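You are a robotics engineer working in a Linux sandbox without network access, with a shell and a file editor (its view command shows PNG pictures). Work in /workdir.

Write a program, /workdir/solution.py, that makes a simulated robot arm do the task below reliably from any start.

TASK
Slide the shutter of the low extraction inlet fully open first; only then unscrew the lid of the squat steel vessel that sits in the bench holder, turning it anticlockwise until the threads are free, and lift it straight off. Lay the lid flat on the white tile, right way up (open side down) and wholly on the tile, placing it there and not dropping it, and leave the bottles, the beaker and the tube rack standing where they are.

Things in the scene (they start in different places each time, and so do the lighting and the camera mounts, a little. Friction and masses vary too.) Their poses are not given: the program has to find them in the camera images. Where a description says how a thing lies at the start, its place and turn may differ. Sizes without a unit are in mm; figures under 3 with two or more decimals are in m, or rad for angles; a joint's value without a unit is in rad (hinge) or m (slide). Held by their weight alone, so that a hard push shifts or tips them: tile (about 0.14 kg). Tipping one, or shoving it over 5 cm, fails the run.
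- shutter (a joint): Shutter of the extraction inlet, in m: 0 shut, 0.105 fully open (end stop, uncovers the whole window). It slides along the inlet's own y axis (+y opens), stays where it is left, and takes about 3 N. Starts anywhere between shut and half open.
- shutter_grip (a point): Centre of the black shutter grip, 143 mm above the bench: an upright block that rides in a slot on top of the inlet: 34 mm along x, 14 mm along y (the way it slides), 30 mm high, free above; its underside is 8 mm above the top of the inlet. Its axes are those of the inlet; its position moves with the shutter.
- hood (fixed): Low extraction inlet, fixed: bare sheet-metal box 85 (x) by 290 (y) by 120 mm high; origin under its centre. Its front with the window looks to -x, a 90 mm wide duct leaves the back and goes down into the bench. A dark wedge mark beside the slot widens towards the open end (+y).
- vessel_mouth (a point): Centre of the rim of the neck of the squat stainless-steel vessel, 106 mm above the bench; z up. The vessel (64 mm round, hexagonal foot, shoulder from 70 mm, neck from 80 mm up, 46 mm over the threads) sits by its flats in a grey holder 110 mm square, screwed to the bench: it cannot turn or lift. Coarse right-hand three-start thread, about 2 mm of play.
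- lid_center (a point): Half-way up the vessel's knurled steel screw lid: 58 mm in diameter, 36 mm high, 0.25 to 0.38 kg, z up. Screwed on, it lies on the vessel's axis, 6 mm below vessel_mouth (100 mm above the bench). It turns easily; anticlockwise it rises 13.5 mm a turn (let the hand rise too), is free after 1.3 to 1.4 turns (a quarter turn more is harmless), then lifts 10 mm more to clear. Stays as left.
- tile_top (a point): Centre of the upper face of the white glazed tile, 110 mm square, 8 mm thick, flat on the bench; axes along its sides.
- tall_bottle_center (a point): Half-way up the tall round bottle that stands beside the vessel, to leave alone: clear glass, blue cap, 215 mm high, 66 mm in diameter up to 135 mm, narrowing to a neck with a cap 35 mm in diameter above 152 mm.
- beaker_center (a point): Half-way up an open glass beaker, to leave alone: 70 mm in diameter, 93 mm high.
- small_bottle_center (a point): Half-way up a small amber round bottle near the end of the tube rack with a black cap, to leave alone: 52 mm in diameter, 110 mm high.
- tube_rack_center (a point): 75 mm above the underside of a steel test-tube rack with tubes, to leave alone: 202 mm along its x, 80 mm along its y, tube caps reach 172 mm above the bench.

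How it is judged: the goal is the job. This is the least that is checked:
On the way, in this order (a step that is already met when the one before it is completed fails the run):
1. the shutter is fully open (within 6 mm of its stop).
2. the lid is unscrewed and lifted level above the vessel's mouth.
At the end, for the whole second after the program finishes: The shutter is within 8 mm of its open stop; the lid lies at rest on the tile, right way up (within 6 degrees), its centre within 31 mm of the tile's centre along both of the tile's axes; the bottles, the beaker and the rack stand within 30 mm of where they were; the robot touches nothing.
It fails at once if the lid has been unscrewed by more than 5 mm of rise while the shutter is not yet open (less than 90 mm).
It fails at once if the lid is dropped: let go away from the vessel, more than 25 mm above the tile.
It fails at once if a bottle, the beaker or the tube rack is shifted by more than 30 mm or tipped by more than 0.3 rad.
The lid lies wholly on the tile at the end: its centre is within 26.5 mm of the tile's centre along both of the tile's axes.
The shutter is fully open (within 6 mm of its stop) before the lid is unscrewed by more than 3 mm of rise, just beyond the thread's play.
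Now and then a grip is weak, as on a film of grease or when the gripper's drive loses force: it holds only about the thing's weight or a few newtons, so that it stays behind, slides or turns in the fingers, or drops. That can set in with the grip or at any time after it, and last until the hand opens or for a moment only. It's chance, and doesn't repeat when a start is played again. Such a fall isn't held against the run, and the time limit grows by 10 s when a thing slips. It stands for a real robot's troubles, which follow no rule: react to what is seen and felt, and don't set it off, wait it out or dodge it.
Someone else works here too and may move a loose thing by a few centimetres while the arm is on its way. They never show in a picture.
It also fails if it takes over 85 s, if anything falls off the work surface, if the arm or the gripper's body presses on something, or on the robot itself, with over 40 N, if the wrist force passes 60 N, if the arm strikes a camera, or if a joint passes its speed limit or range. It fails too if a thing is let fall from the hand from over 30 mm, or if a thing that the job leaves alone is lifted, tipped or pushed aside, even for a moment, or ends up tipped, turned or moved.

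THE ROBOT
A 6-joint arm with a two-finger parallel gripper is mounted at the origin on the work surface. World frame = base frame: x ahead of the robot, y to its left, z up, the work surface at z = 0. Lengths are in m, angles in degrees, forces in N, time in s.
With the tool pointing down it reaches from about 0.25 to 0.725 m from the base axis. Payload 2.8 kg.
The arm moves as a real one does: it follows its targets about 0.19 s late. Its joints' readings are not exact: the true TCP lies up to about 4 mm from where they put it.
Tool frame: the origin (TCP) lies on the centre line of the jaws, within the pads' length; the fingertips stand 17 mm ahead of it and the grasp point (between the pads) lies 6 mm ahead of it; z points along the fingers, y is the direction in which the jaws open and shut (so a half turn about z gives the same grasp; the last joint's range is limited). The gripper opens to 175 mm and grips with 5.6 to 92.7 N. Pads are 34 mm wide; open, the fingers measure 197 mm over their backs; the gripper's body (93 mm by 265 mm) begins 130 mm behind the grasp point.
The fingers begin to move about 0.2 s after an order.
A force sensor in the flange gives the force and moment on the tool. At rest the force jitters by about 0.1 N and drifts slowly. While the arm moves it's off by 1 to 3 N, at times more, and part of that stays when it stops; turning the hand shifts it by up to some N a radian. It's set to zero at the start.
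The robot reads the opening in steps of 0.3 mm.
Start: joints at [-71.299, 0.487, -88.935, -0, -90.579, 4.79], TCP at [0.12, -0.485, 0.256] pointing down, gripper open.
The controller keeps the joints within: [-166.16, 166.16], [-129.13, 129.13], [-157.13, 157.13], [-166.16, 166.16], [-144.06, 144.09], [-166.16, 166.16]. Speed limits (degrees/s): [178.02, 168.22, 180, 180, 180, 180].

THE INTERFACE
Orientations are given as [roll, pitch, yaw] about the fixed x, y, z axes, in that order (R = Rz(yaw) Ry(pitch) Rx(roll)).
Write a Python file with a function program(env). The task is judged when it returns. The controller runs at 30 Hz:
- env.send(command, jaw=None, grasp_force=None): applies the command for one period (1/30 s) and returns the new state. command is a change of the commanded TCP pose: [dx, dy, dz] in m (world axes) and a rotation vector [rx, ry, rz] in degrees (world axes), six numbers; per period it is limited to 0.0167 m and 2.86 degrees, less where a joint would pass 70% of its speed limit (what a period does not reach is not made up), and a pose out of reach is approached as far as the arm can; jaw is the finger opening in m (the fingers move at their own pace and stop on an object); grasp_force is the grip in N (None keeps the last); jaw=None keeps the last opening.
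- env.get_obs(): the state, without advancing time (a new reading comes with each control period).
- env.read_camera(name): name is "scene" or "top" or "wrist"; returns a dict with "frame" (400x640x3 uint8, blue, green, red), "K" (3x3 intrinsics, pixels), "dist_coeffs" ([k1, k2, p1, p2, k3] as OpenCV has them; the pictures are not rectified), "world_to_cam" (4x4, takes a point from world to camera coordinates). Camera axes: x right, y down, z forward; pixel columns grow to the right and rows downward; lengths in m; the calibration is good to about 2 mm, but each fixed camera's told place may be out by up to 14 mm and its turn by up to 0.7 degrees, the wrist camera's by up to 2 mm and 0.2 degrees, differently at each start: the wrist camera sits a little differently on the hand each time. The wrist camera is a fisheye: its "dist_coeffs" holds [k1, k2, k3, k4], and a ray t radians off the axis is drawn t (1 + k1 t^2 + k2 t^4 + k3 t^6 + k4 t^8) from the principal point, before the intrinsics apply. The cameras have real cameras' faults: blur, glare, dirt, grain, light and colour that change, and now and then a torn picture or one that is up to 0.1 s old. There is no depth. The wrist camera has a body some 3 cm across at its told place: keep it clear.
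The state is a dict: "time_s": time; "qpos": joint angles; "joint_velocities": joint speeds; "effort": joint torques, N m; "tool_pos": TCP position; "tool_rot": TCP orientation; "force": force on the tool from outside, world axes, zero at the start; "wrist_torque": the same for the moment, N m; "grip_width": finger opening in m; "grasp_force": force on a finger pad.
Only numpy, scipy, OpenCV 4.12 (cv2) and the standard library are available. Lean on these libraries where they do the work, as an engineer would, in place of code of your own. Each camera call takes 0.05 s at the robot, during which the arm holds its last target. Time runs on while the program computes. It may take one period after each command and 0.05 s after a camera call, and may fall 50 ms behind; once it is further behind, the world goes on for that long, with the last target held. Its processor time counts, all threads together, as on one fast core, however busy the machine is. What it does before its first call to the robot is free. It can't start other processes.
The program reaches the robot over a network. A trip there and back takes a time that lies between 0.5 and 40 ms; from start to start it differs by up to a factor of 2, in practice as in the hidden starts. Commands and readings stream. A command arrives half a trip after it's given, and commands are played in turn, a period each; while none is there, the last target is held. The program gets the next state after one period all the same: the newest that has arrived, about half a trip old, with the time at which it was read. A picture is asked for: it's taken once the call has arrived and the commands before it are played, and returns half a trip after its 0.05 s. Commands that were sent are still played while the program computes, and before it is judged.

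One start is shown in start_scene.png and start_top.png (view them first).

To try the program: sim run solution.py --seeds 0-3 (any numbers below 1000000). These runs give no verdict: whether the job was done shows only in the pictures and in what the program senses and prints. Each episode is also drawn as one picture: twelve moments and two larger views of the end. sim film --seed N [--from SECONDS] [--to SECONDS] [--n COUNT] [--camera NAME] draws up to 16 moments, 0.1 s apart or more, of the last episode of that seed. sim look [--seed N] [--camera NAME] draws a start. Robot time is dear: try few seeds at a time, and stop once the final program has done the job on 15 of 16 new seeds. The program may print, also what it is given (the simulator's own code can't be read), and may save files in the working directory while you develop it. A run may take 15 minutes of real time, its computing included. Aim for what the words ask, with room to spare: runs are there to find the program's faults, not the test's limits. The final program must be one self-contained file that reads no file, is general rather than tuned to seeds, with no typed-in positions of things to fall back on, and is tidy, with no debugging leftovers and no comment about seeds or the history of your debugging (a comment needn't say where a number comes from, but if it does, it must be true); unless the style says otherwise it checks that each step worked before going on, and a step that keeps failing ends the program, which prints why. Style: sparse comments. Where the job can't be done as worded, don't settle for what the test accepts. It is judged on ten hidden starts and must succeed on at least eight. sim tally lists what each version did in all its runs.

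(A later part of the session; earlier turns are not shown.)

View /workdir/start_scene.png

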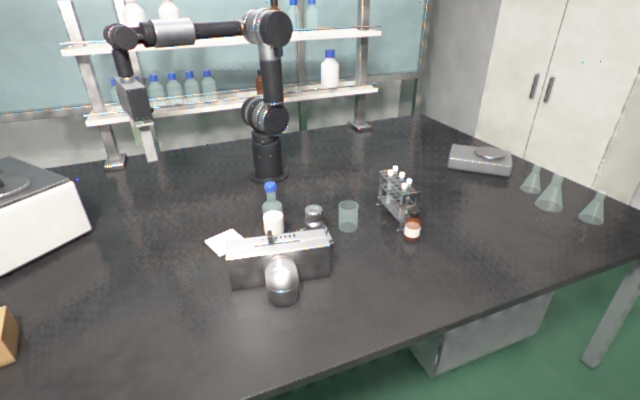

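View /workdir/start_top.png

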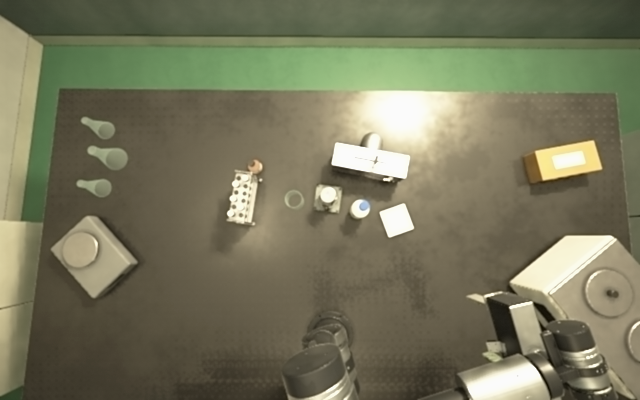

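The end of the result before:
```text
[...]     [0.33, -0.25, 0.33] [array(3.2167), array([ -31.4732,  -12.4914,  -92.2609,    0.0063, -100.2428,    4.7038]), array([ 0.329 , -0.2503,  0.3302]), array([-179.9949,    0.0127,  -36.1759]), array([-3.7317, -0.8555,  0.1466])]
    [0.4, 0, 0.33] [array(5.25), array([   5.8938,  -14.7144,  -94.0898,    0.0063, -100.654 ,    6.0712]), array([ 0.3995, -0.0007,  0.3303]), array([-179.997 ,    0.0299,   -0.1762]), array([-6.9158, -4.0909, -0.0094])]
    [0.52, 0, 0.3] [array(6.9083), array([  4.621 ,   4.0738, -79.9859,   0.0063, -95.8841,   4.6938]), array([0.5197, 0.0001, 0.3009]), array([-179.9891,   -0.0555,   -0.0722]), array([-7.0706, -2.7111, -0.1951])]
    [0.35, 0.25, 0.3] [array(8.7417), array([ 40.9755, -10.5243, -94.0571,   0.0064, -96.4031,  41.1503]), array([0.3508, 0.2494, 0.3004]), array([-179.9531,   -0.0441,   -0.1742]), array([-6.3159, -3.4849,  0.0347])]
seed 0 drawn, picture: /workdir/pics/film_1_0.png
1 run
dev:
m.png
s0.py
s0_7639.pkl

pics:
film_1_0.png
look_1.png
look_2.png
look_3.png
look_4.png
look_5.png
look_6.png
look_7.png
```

```bash
cd /workdir; python3 -c "
import cv2,numpy as np,pickle
from scipy.spatial.transform import Rotation as Rot
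np.set_printoptions(precision=4,suppress=True,linewidth=150)
D,L=pickle.load(open('dev/s0_7639.pkl','rb'))
I=[c['frame'] for n,c,s in D[3:]]
cv2.imwrite('dev/m.png',np.vstack([np.hstack(I[i:i+2]) for i in (0,2,4)]))
for n,c,s in D:
  if n=='wrist':
    T=np.eye(4);T[:3,:3]=Rot.from_euler('xyz',s['tool_rot'],degrees=True).as_matrix();T[:3,3]=s['tool_pos']
    print(np.linalg.inv(c['world_to_cam']@T))
for s in L[::8]: print(round(s['time_s'],2),s['tool_pos'],s['tool_rot'][2].round(1),s['force'],s['wrist_torque'])
"
```

View /workdir/dev/m.png

View /workdir/pics/film_1_0.png

```text
[[-0.0013 -0.9811 -0.1936  0.0682]
 [ 1.     -0.0012 -0.0006  0.0118]
 [ 0.0004 -0.1936  0.9811 -0.2249]
 [ 0.      0.      0.      1.    ]]
[[-0.0015 -0.9812 -0.1932  0.0681]
 [ 1.     -0.0014 -0.0007  0.0119]
 [ 0.0004 -0.1932  0.9812 -0.2251]
 [ 0.      0.      0.      1.    ]]
[[-0.0015 -0.9811 -0.1937  0.0682]
 [ 1.     -0.0014 -0.0006  0.0119]
 [ 0.0003 -0.1937  0.9811 -0.2249]
 [ 0.      0.      0.      1.    ]]
[[-0.0012 -0.9811 -0.1935  0.0681]
 [ 1.     -0.0011 -0.0006  0.0117]
 [ 0.0004 -0.1935  0.9811 -0.225 ]
 [ 0.      0.      0.      1.    ]]
[[-0.0014 -0.9811 -0.1935  0.0683]
 [ 1.     -0.0012 -0.0007  0.0118]
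 [ 0.0005 -0.1935  0.9811 -0.225 ]
 [ 0.      0.      0.      1.    ]]
0.22 [ 0.1202 -0.4853  0.2553] -76.1 [-0.0829  0.1183 -0.0394] [0.002  0.0033 0.0017]
0.48 [ 0.1203 -0.4854  0.2643] -76.1 [ 0.2328 -0.2284 -1.8823] [-0.0037  0.022   0.0188]
0.75 [ 0.1205 -0.4861  0.3061] -76.1 [-1.2358 -0.5455  1.1572] [ 0.0285 -0.0069 -0.0115]
1.02 [ 0.1203 -0.4856  0.3286] -76.1 [ 0.1467 -0.0772 -0.2411] [-0.0012 -0.0053 -0.0007]
1.28 [ 0.1201 -0.4849  0.3299] -76.1 [ 0.2223 -0.1184 -0.2358] [ 0.0125 -0.0052  0.0101]
1.55 [ 0.1236 -0.4815  0.3296] -75.4 [-1.223  -0.88   -0.0697] [-0.1191  0.0945 -0.0271]
1.82 [ 0.153  -0.4489  0.3303] -69.9 [-1.5542 -0.2411 -0.9402] [-0.0516  0.0845 -0.0143]
2.08 [ 0.2016 -0.3954  0.3308] -60.8 [-2.2777 -0.4785 -0.0288] [-0.0236  0.0701 -0.0071]
2.35 [ 0.2562 -0.3346  0.3311] -50.3 [-2.3943  0.0733 -0.4738] [0.0226 0.0919 0.0257]
2.62 [ 0.3025 -0.2821  0.331 ] -41.4 [-3.1311  0.0153 -0.4505] [0.0788 0.0507 0.0345]
2.88 [ 0.3265 -0.2536  0.3309] -36.6 [-3.2709 -0.3862  0.0227] [0.0825 0.0753 0.049 ]
3.15 [ 0.3289 -0.2504  0.3305] -36.2 [-3.6495 -0.6922 -0.8   ] [-0.0099  0.1386  0.0102]
3.48 [ 0.33   -0.2492  0.3298] -36.0 [-4.6617 -0.8258  0.0385] [-0.0547  0.1995  0.0332]
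3.75 [ 0.3371 -0.2275  0.3301] -32.8 [-4.5775 -1.5348 -0.7301] [-0.0832  0.1911  0.0143]
4.02 [ 0.3516 -0.1773  0.3306] -25.6 [-5.7205 -0.4855  0.4528] [-0.0658  0.186   0.0199]
4.28 [ 0.3697 -0.1134  0.3308] -16.3 [-5.5167 -2.0025 -0.178 ] [-0.0477  0.1942  0.0305]
4.55 [ 0.3843 -0.0521  0.3305] -7.5 [-4.9493 -0.8489 -0.9678] [-0.0348  0.2203  0.0444]
4.82 [ 0.3942 -0.0109  0.3303] -1.6 [-6.2014 -2.3181 -0.581 ] [0.004  0.2014 0.0623]
5.08 [ 0.3989 -0.0011  0.3303] -0.2 [-6.4424 -3.3153 -0.2109] [-0.1035  0.2195  0.0583]
5.54 [ 0.3999 -0.0002  0.3303] -0.1 [-6.6283 -3.6728 -0.3715] [-0.1209  0.2408  0.0612]
5.81 [0.4112 0.001  0.3282] 0.0 [-7.0053 -2.794   0.3879] [-0.0747  0.3304  0.0486]
6.08 [0.4487 0.0016 0.3184] 0.1 [-6.9252 -2.4463  0.4679] [-0.0889  0.2456  0.0594]
6.34 [0.4928 0.0017 0.3066] 0.1 [-6.4757 -3.5521  0.1099] [-0.0759  0.1468  0.0626]
6.61 [0.5169 0.0011 0.2998] 0.0 [-5.996  -2.9922 -0.7211] [-0.0984  0.148   0.0569]
6.88 [0.5196 0.0002 0.3009] -0.1 [-6.8152 -3.2405 -0.1068] [-0.0814  0.2381  0.0477]
7.21 [0.5194 0.001  0.3003] -0.3 [-5.8168 -4.3271  0.3521] [-0.2268  0.1077  0.0491]
7.47 [0.4961 0.0353 0.2998] -0.3 [-6.1322 -3.3809  0.0226] [-0.1816  0.1402  0.0556]
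7.74 [0.4534 0.1017 0.3008] -0.2 [-6.7386 -2.8846  0.2138] [-0.1159  0.22    0.047 ]
8.01 [0.4042 0.1763 0.3011] -0.1 [-7.2364 -3.7081 -0.4665] [-0.0578  0.2689  0.0423]
8.28 [0.3652 0.2325 0.3009] 0.1 [-6.6279 -2.0111 -0.2403] [0.0295 0.3438 0.0431]
8.54 [0.3518 0.2491 0.3005] -0.0 [-6.1979 -2.8945 -0.1232] [-0.086   0.2546  0.0617]
```

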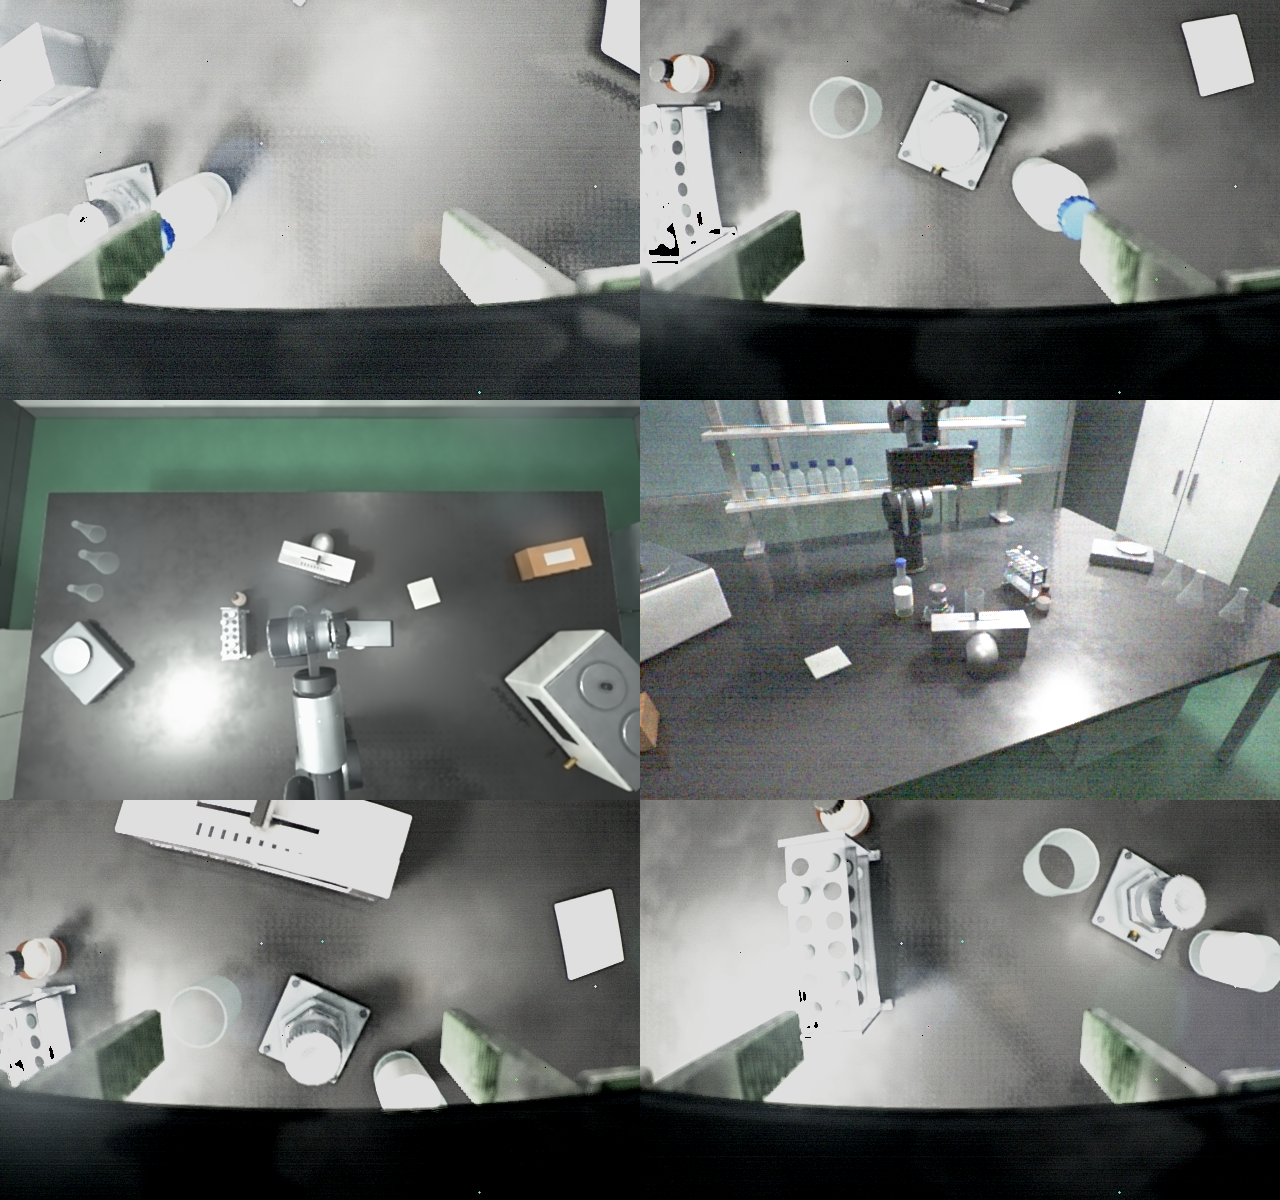

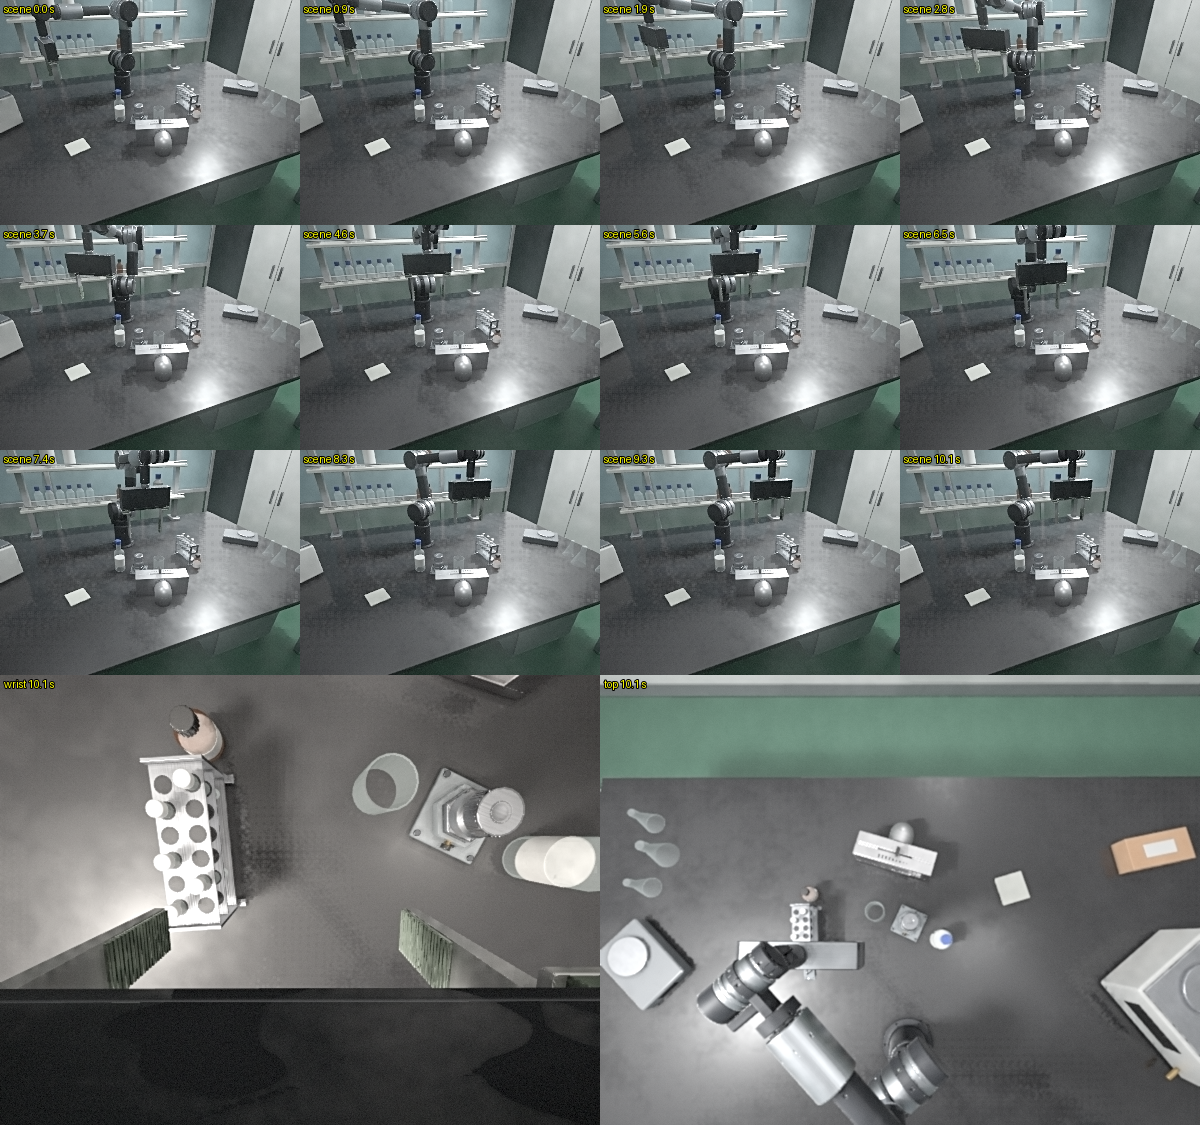

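```bash
cd /workdir; mkdir -p dev/top; time (for s in $(seq 6 41); do f=$(sim look --seed $s --camera top | awk '{print $2}'); cp $f dev/top/$s.png; done); for s in 0 1 2 3 4 5; do cp pics/look_$((s+1)).png dev/top/$s.png; done
python3 -c "
import cv2,numpy as np
I=[cv2.imread(f'dev/top/{i}.png')[100:300,170:480] for i in range(6,42)]
cv2.imwrite('dev/m.png',np.vstack([np.hstack(I[i:i+6]) for i in range(0,36,6)]))"
```

View /workdir/dev/m.png

```text

real	2m48.424s
user	0m1.684s
sys	0m0.565s
```

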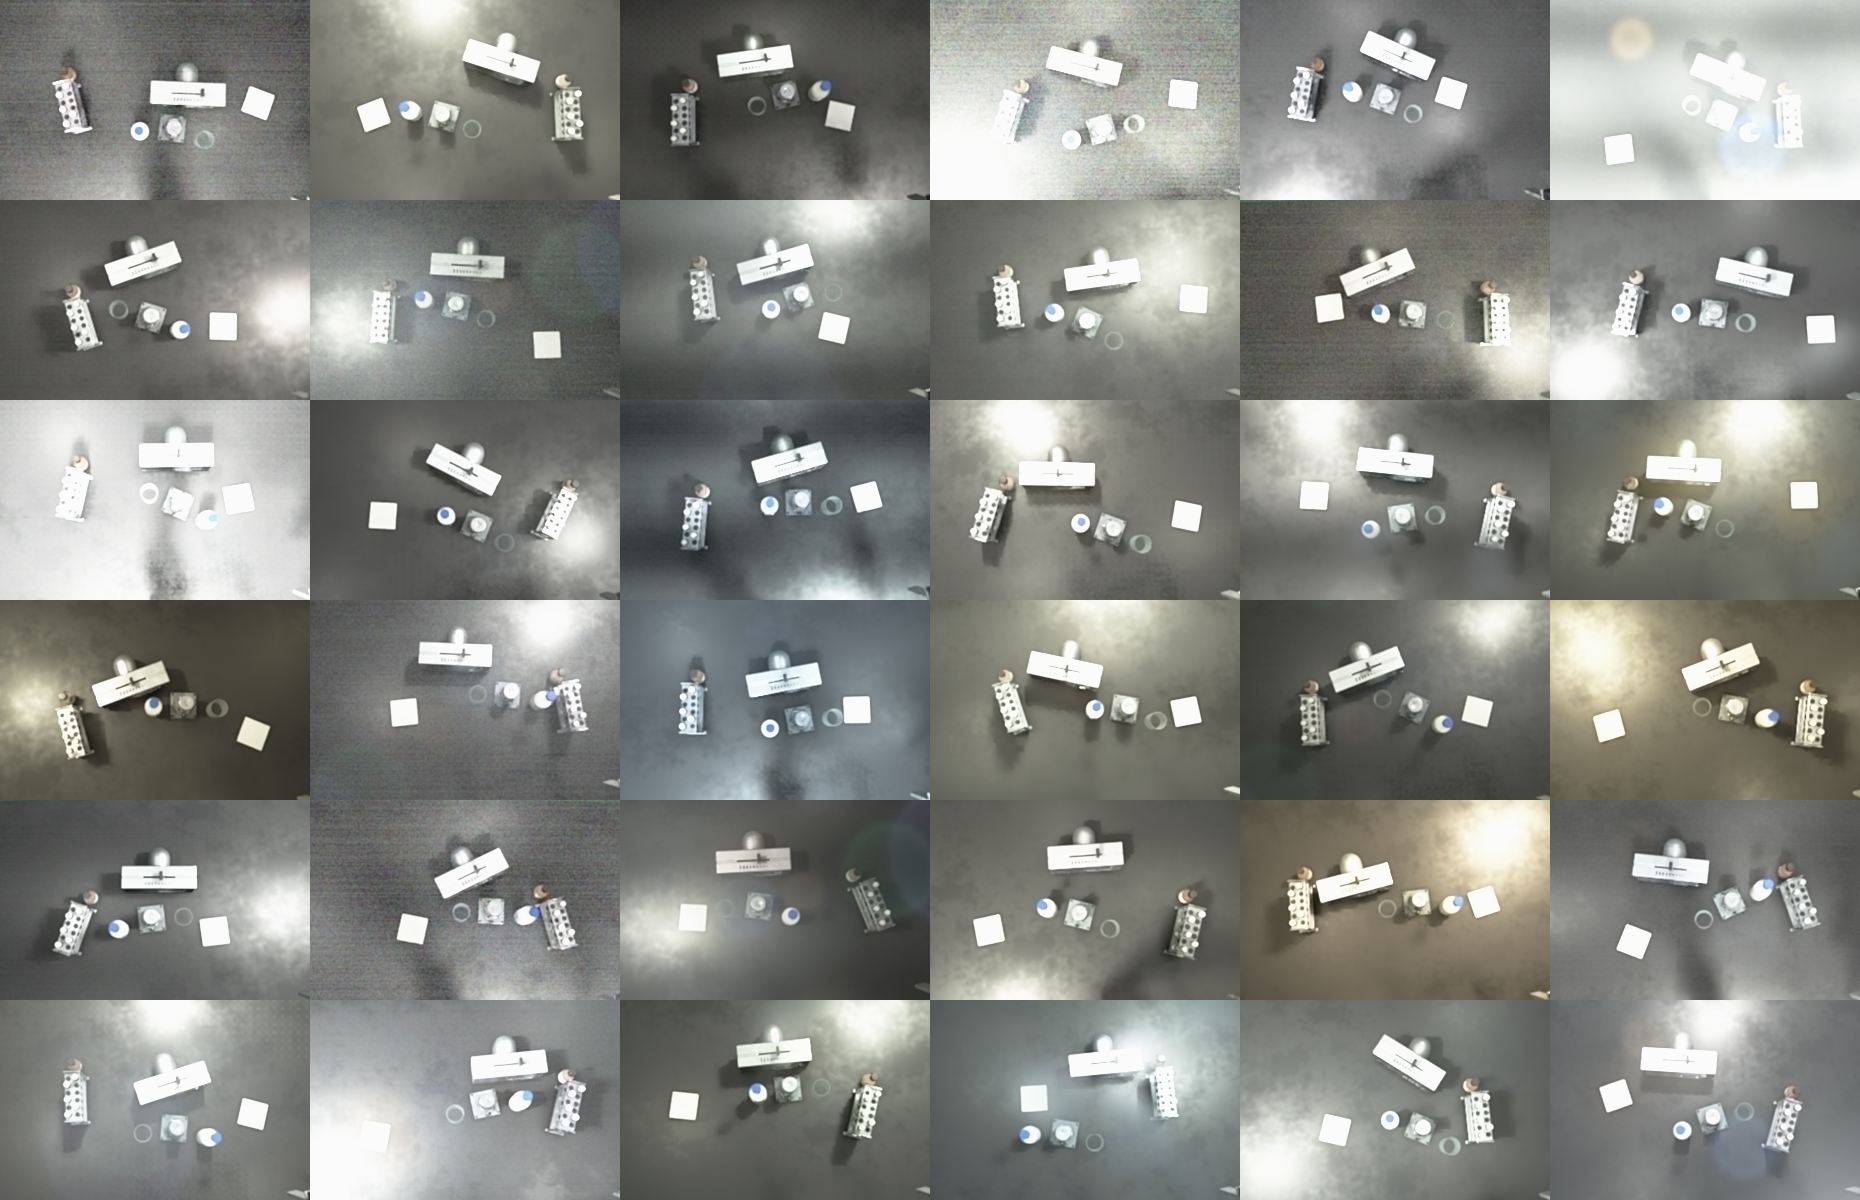

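```bash
cd /workdir; python3 -c "
import cv2,numpy as np,pickle
D,L=pickle.load(open('dev/s0_7639.pkl','rb'))
I=[c['frame'] for n,c,s in D[3:]]
z=lambda a:cv2.resize(a,None,fx=4,fy=4,interpolation=cv2.INTER_CUBIC)
cv2.imwrite('dev/m.png',np.vstack([np.hstack([z(I[1][65:205,245:385]),z(I[4][160:300,245:385]),z(I[5][35:175,440:580])]),z(I[4][0:110,50:470])]))
"
```

View /workdir/dev/m.png

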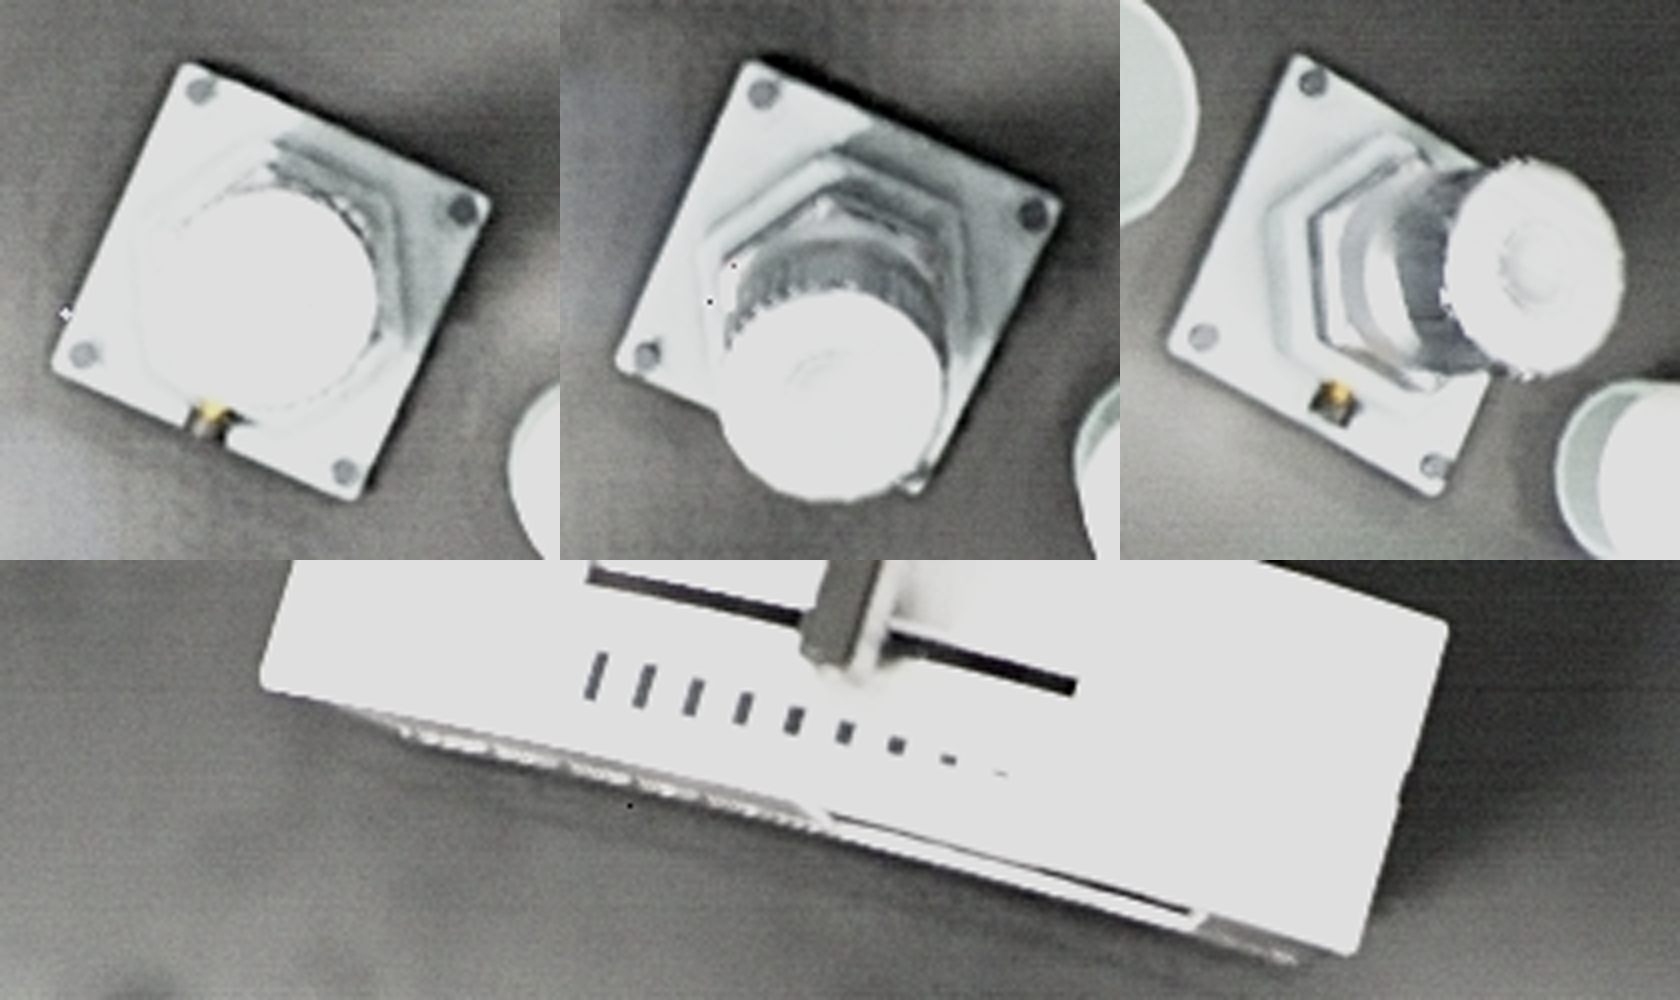

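```bash
cd /workdir; cat > dev/vis.py <<'E'
from collections import namedtuple

import cv2
import numpy as np
from scipy.optimize import least_squares
from scipy.spatial.transform import Rotation

cv2.setNumThreads(1)

LID_RADIUS, LID_HEIGHT, LID_TOP = 0.029, 0.036, 0.118
HOOD_TOP, TILE_TOP, HOLDER_TOP, BOTTLE_TOP = 0.120, 0.008, 0.008, 0.215

def heading(deg):
    return np.stack([np.cos(np.radians(deg)), np.sin(np.radians(deg))], -1)

def turned(points, deg):
    return np.asarray(points) @ np.array([heading(deg), heading(deg + 90)])

# A level outline: points with outward normals; "bright" if it is lighter inside than outside.
Outline = namedtuple("Outline", "z points normals bright")

def rectangle(size_x, size_y, z, bright):
    points, normals = [], []
    for side in range(4):
        depth, length = (size_x, size_y) if side % 2 == 0 else (size_y, size_x)
        along = np.linspace(-1, 1, int(length / 0.004)) * (length / 2 - 0.005)
        points.append(turned(np.c_[np.full_like(along, depth / 2), along], 90 * side))
        normals.append(np.tile(heading(90 * side), (len(along), 1)))
    return Outline(z, np.vstack(points), np.vstack(normals), bright)

def circle(radius, z, bright):
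    normals = heading(np.arange(0, 360, 7.5))
    return Outline(z, radius * normals, normals, bright)

HOOD = [rectangle(0.085, 0.290, HOOD_TOP, True)]
TILE = [rectangle(0.110, 0.110, TILE_TOP, True)]
HOLDER = [rectangle(0.110, 0.110, HOLDER_TOP, False)]
VESSEL = HOLDER + [circle(LID_RADIUS, LID_TOP, False)]

class View:
    def __init__(self, shots, fisheye):
        self.colour = np.median([s["frame"] for s in shots], axis=0).astype(np.float32)
        self.grey = cv2.GaussianBlur(self.colour.mean(axis=2), (0, 0), 0.7)
        self.K, self.dist, self.pose = (np.asarray(shots[-1][k], float) for k in ("K", "dist_coeffs", "world_to_cam"))
        self.fisheye = fisheye
        self.last_row = 285 if fisheye else 397

    def project(self, xy, z):
        world = np.c_[xy.reshape(-1, 2), np.full(xy.size // 2, z)]
        cam = world @ self.pose[:3, :3].T + self.pose[:3, 3]
        if self.fisheye:
            uv = cv2.fisheye.distortPoints((cam[:, :2] / cam[:, 2:])[None], self.K, self.dist)
        else:
            uv = cv2.projectPoints(cam, np.zeros(3), np.zeros(3), self.K, self.dist)[0]
        return uv.reshape(xy.shape).astype(np.float32)

    def sample(self, xy, z, image=None):
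        uv = self.project(xy, z)
        seen = (uv > 2).all(-1) & (uv[..., 0] < 637) & (uv[..., 1] < self.last_row)
        image = self.grey if image is None else image
        return cv2.remap(image, uv, None, cv2.INTER_LINEAR, borderMode=cv2.BORDER_REPLICATE), seen

def grid(centre, half_x, half_y, step, yaw=0.0):
    axes = [np.arange(-round(h / step), round(h / step) + 1) * step for h in (half_x, half_y)]
    return turned(np.stack(np.meshgrid(*axes, indexing="ij"), -1), yaw) + centre[:2]

def edge_field(view, cells, z):
    image, seen = view.sample(cells, z)
    g = (cv2.Sobel(image, -1, 0, 1) + 1j * cv2.Sobel(image, -1, 1, 0)) * seen
    floor = 2.5 * np.median(np.abs(g[seen])) + 4 if seen.any() else 1
    return (g / np.hypot(np.abs(g), floor)).astype(np.complex64)

def correlate(field, offsets, weights):
    reach = np.abs(offsets).max(0)
    kernel = np.zeros(2 * reach + 1, np.complex64)
    np.add.at(kernel, tuple((offsets + reach).T), weights / len(offsets))
    return sum(cv2.filter2D(np.ascontiguousarray(part(field)), -1, np.ascontiguousarray(part(kernel)), borderType=cv2.BORDER_CONSTANT) for part in (np.real, np.imag))

def match(view, model, cells, yaws):
    step = np.linalg.norm(cells[1, 0] - cells[0, 0])
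    scores = np.zeros((len(yaws),) + cells.shape[:2], np.float32)
    for o in model:
        field = edge_field(view, cells, o.z)
        for score, yaw in zip(scores, yaws):
            offsets = np.rint(turned(o.points, yaw) / step).astype(int)
            normals = turned(o.normals, yaw) @ [1, 1j]
            s = correlate(field ** 2, offsets, normals ** 2)
            if o.bright:
                s = (s - correlate(field, offsets, normals)) / 2
            score += s / len(model)
    return scores.max(0), np.asarray(yaws)[scores.argmax(0)]

def clutter(view, cells, z, radius):
    step = np.linalg.norm(cells[1, 0] - cells[0, 0])
    n = 2 * round(radius / step) + 1
    disc = cv2.getStructuringElement(cv2.MORPH_ELLIPSE, (n, n)).astype(np.float32)
    return cv2.filter2D(np.abs(edge_field(view, cells, z)) ** 2, -1, disc / disc.sum())

def peaks(score, yaw, cells, count):
    score, found = score.copy(), []
    for _ in range(count):
        at = np.unravel_index(score.argmax(), score.shape)
        found.append((np.r_[cells[at], yaw[at]], float(score[at])))
        score[np.linalg.norm(cells - cells[at], axis=-1) < 0.06] = -1
    return found
E
cat > dev/t1.py <<'E'
import sys,pickle,time; sys.path.insert(0,'dev')
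from vis import *
np.set_printoptions(precision=3,suppress=True,linewidth=170)
D,L=pickle.load(open('dev/s0_7639.pkl','rb'))
c=D[1][1]; I=[]
cells=grid(np.array([0.5,0]),0.33,0.58,0.004)
for s in range(42):
    f=cv2.imread(f'dev/top/{s}.png'); t=time.process_time()
    v=View([dict(c,frame=f)],False)
    h=peaks(*match(v,HOOD,cells,np.arange(-48,49,4)),cells,2)
    a,y=match(v,TILE,cells,np.arange(0,90,6)); cl=clutter(v,cells,0.008,0.04)
    ti=peaks(a-cl,y,cells,2)
    a,y=match(v,VESSEL,cells,np.arange(0,90,6))
    ve=peaks(a+0.5*np.minimum(cl,0.4)-0.2,y,cells,2)
    print(s,*[f"{p[0][0]} {p[0][1]:.2f}/{p[1][1]:.2f} |" for p in (h,ti,ve)],round(time.process_time()-t,2))
    for m,p,col in((HOOD,h,(0,0,255)),(TILE,ti,(0,200,0)),(VESSEL,ve,(255,0,0))):
        for o in m:
            for u in v.project(turned(o.points,p[0][0][2])+p[0][0][:2],o.z): f[int(u[1]+.5),int(u[0]+.5)]=col
    I.append(f[100:300,170:480])
cv2.imwrite('dev/m.png',np.vstack([np.hstack(I[i:i+6]) for i in range(0,42,6)]))
E
python3 dev/t1.py
```

View /workdir/dev/m.png

```text
0 [  0.704   0.048 -16.   ] 0.97/0.58 | [ 0.588 -0.412 18.   ] 0.97/0.63 | [ 0.456 -0.004 66.   ] 0.85/0.47 | 1.13
1 [ 0.652 -0.048  4.   ] 0.96/0.59 | [ 0.512  0.324 72.   ] 0.97/0.55 | [ 0.5   -0.012 24.   ] 0.82/0.53 | 1.1
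2 [  0.632   0.04  -20.   ] 0.94/0.53 | [ 0.576 -0.336 18.   ] 0.96/0.37 | [ 0.456  0.076 66.   ] 0.75/0.48 | 1.09
3 [  0.672  -0.064 -12.   ] 0.92/0.53 | [ 0.596  0.4   78.   ] 0.97/0.61 | [0.516 0.02  0.   ] 0.85/0.46 | 1.08
4 [0.636 0.092 4.   ] 0.97/0.60 | [ 0.436 -0.372 18.   ] 0.95/0.65 | [ 0.432  0.032 66.   ] 0.81/0.59 | 1.07
5 [  0.72    0.092 -20.   ] 0.94/0.54 | [ 0.436 -0.372 84.   ] 0.97/0.65 | [ 0.552  0.02  78.   ] 0.78/0.61 | 1.08
6 [ 0.572 -0.116 -4.   ] 0.94/0.57 | [ 0.544 -0.428 66.   ] 0.94/0.59 | [ 0.44 -0.06 84.  ] 0.76/0.48 | 1.11
7 [  0.704  -0.132 -20.   ] 0.91/0.60 | [ 0.504  0.4   18.   ] 0.96/0.70 | [ 0.496  0.104 78.   ] 0.80/0.50 | 1.04
8 [0.704 0.092 8.   ] 0.99/0.62 | [ 0.492 -0.264 78.   ] 0.81/0.71 | [ 0.584 -0.036 12.   ] 0.86/0.55 | 1.09
9 [  0.684   0.016 -16.   ] 0.84/0.49 | [ 0.584 -0.408 84.   ] 0.84/0.70 | [ 0.448 -0.164 12.   ] 0.52/0.45 | 1.08
10 [  0.724   0.    -24.   ] 0.95/0.58 | [ 0.592 -0.228 72.   ] 0.96/0.67 | [ 0.564  0.052 72.   ] 0.79/0.53 | 1.09
11 [  0.636  -0.08  -24.   ] 0.67/0.37 | [0.36  0.376 6.   ] 0.95/0.80 | [ 0.516  0.06  60.   ] 0.49/0.33 | 1.04
12 [ 0.692  0.06  20.   ] 0.96/0.56 | [ 0.448 -0.276  0.   ] 0.97/0.58 | [ 0.488  0.028 72.   ] 0.86/0.59 | 1.06
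13 [ 0.684  0.004 -4.   ] 0.93/0.53 | [ 0.368 -0.332  0.   ] 0.97/0.29 | [ 0.536  0.048 78.   ] 0.83/0.48 | 1.1
14 [ 0.688  0.012 16.   ] 0.94/0.55 | [ 0.44  -0.236 78.   ] 0.98/0.61 | [ 0.572 -0.088 18.   ] 0.81/0.49 | 1.04
15 [ 0.648 -0.056  8.   ] 0.90/0.52 | [ 0.564 -0.452 84.   ] 0.92/0.63 | [ 0.468  0.004 66.   ] 0.82/0.45 | 1.03
16 [ 0.66  0.08 24.  ] 0.95/0.56 | [0.532 0.292 6.   ] 0.96/0.64 | [ 0.5  -0.06 84.  ] 0.76/0.43 | 1.04
17 [  0.636  -0.184 -16.   ] 0.94/0.57 | [ 0.432 -0.476  0.   ] 0.99/0.61 | [ 0.5   -0.024 78.   ] 0.72/0.58 | 1.07
18 [ 0.728 -0.076  0.   ] 0.84/0.51 | [0.76  0.024 0.   ] 0.70/0.70 | [ 0.584  0.032 66.   ] 0.50/0.50 | 0.86
19 [  0.668   0.02  -28.   ] 0.95/0.53 | [0.5  0.36 0.  ] 0.95/0.54 | [ 0.452 -0.04  66.   ] 0.89/0.49 | 0.98
20 [ 0.696 -0.044 16.   ] 0.97/0.58 | [ 0.572 -0.38  12.   ] 0.98/0.63 | [ 0.552 -0.092  0.   ] 0.88/0.52 | 0.91
21 [0.656 0.124 0.   ] 0.88/0.53 | [ 0.488 -0.42  78.   ] 0.99/0.63 | [ 0.436 -0.092 72.   ] 0.78/0.57 | 1.13
22 [ 0.696  0.012 -8.   ] 0.91/0.55 | [0.588 0.356 0.   ] 0.94/0.67 | [ 0.488 -0.016  6.   ] 0.81/0.57 | 1.16
23 [ 0.672  0.096 -4.   ] 0.91/0.55 | [ 0.58  -0.412  0.   ] 0.98/0.71 | [ 0.5    0.052 66.   ] 0.83/0.50 | 1.12
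24 [ 0.612  0.108 20.   ] 0.95/0.60 | [ 0.412 -0.4   66.   ] 0.88/0.49 | [ 0.536 -0.108  0.   ] 0.85/0.61 | 1.11
25 [ 0.732  0.048 -4.   ] 0.92/0.57 | [0.512 0.272 6.   ] 0.96/0.63 | [ 0.584 -0.172 84.   ] 0.77/0.40 | 1.13
26 [ 0.628 -0.024 12.   ] 0.95/0.56 | [ 0.516 -0.336  0.   ] 0.98/0.54 | [ 0.476 -0.092 12.   ] 0.86/0.56 | 1.13
27 [  0.672   0.092 -12.   ] 0.93/0.55 | [ 0.508 -0.416 12.   ] 0.97/0.64 | [ 0.524 -0.156 78.   ] 0.89/0.51 | 1.11
28 [ 0.668  0.124 20.   ] 0.93/0.53 | [ 0.512 -0.34  72.   ] 0.95/0.26 | [ 0.528 -0.068 66.   ] 0.87/0.53 | 1.06
29 [ 0.68  -0.052 20.   ] 0.94/0.54 | [ 0.46  0.42 18.  ] 0.95/0.65 | [ 0.524 -0.108 78.   ] 0.88/0.51 | 1.12
30 [ 0.636 -0.004  0.   ] 0.94/0.54 | [ 0.428 -0.24   6.   ] 0.97/0.55 | [0.484 0.028 6.   ] 0.86/0.51 | 1.11
31 [ 0.652 -0.012 24.   ] 0.92/0.57 | [ 0.444  0.236 78.   ] 0.97/0.61 | [ 0.516 -0.1    0.   ] 0.72/0.51 | 1.14
32 [0.704 0.096 4.   ] 0.96/0.58 | [0.492 0.36  0.   ] 0.93/0.27 | [ 0.536  0.08  84.   ] 0.85/0.45 | 1.14
33 [0.724 0.008 4.   ] 0.98/0.57 | [ 0.44  0.42 12.  ] 0.98/0.61 | [ 0.5    0.036 72.   ] 0.85/0.55 | 1.09
34 [ 0.62   0.168 16.   ] 0.90/0.56 | [ 0.552 -0.368 18.   ] 0.95/0.62 | [ 0.552 -0.084  6.   ] 0.81/0.50 | 1.07
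35 [ 0.676  0.148 -8.   ] 0.97/0.58 | [ 0.392  0.312 66.   ] 0.95/0.62 | [ 0.548 -0.092 24.   ] 0.84/0.56 | 1.11
36 [ 0.616 -0.056 16.   ] 0.88/0.54 | [ 0.496 -0.404 78.   ] 0.97/0.66 | [ 0.44  -0.068 84.   ] 0.81/0.43 | 1.08
37 [ 0.688 -0.164  4.   ] 0.89/0.49 | [ 0.728 -0.296  6.   ] 0.67/0.64 | [ 0.544 -0.072 12.   ] 0.75/0.54 | 1.11
38 [0.736 0.012 4.   ] 0.93/0.55 | [ 0.544  0.4   84.   ] 0.97/0.35 | [ 0.608 -0.044  6.   ] 0.83/0.56 | 1.14
39 [ 0.696 -0.072  4.   ] 0.75/0.50 | [0.572 0.228 0.   ] 0.96/0.63 | [ 0.424  0.1   78.   ] 0.84/0.47 | 1.12
40 [  0.696  -0.044 -32.   ] 0.97/0.58 | [ 0.44   0.268 78.   ] 0.96/0.66 | [ 0.44  -0.096 66.   ] 0.83/0.52 | 1.1
41 [ 0.708  0.112 -4.   ] 0.89/0.59 | [ 0.588  0.392 18.   ] 0.98/0.65 | [ 0.484 -0.016 12.   ] 0.85/0.57 | 1.14
```

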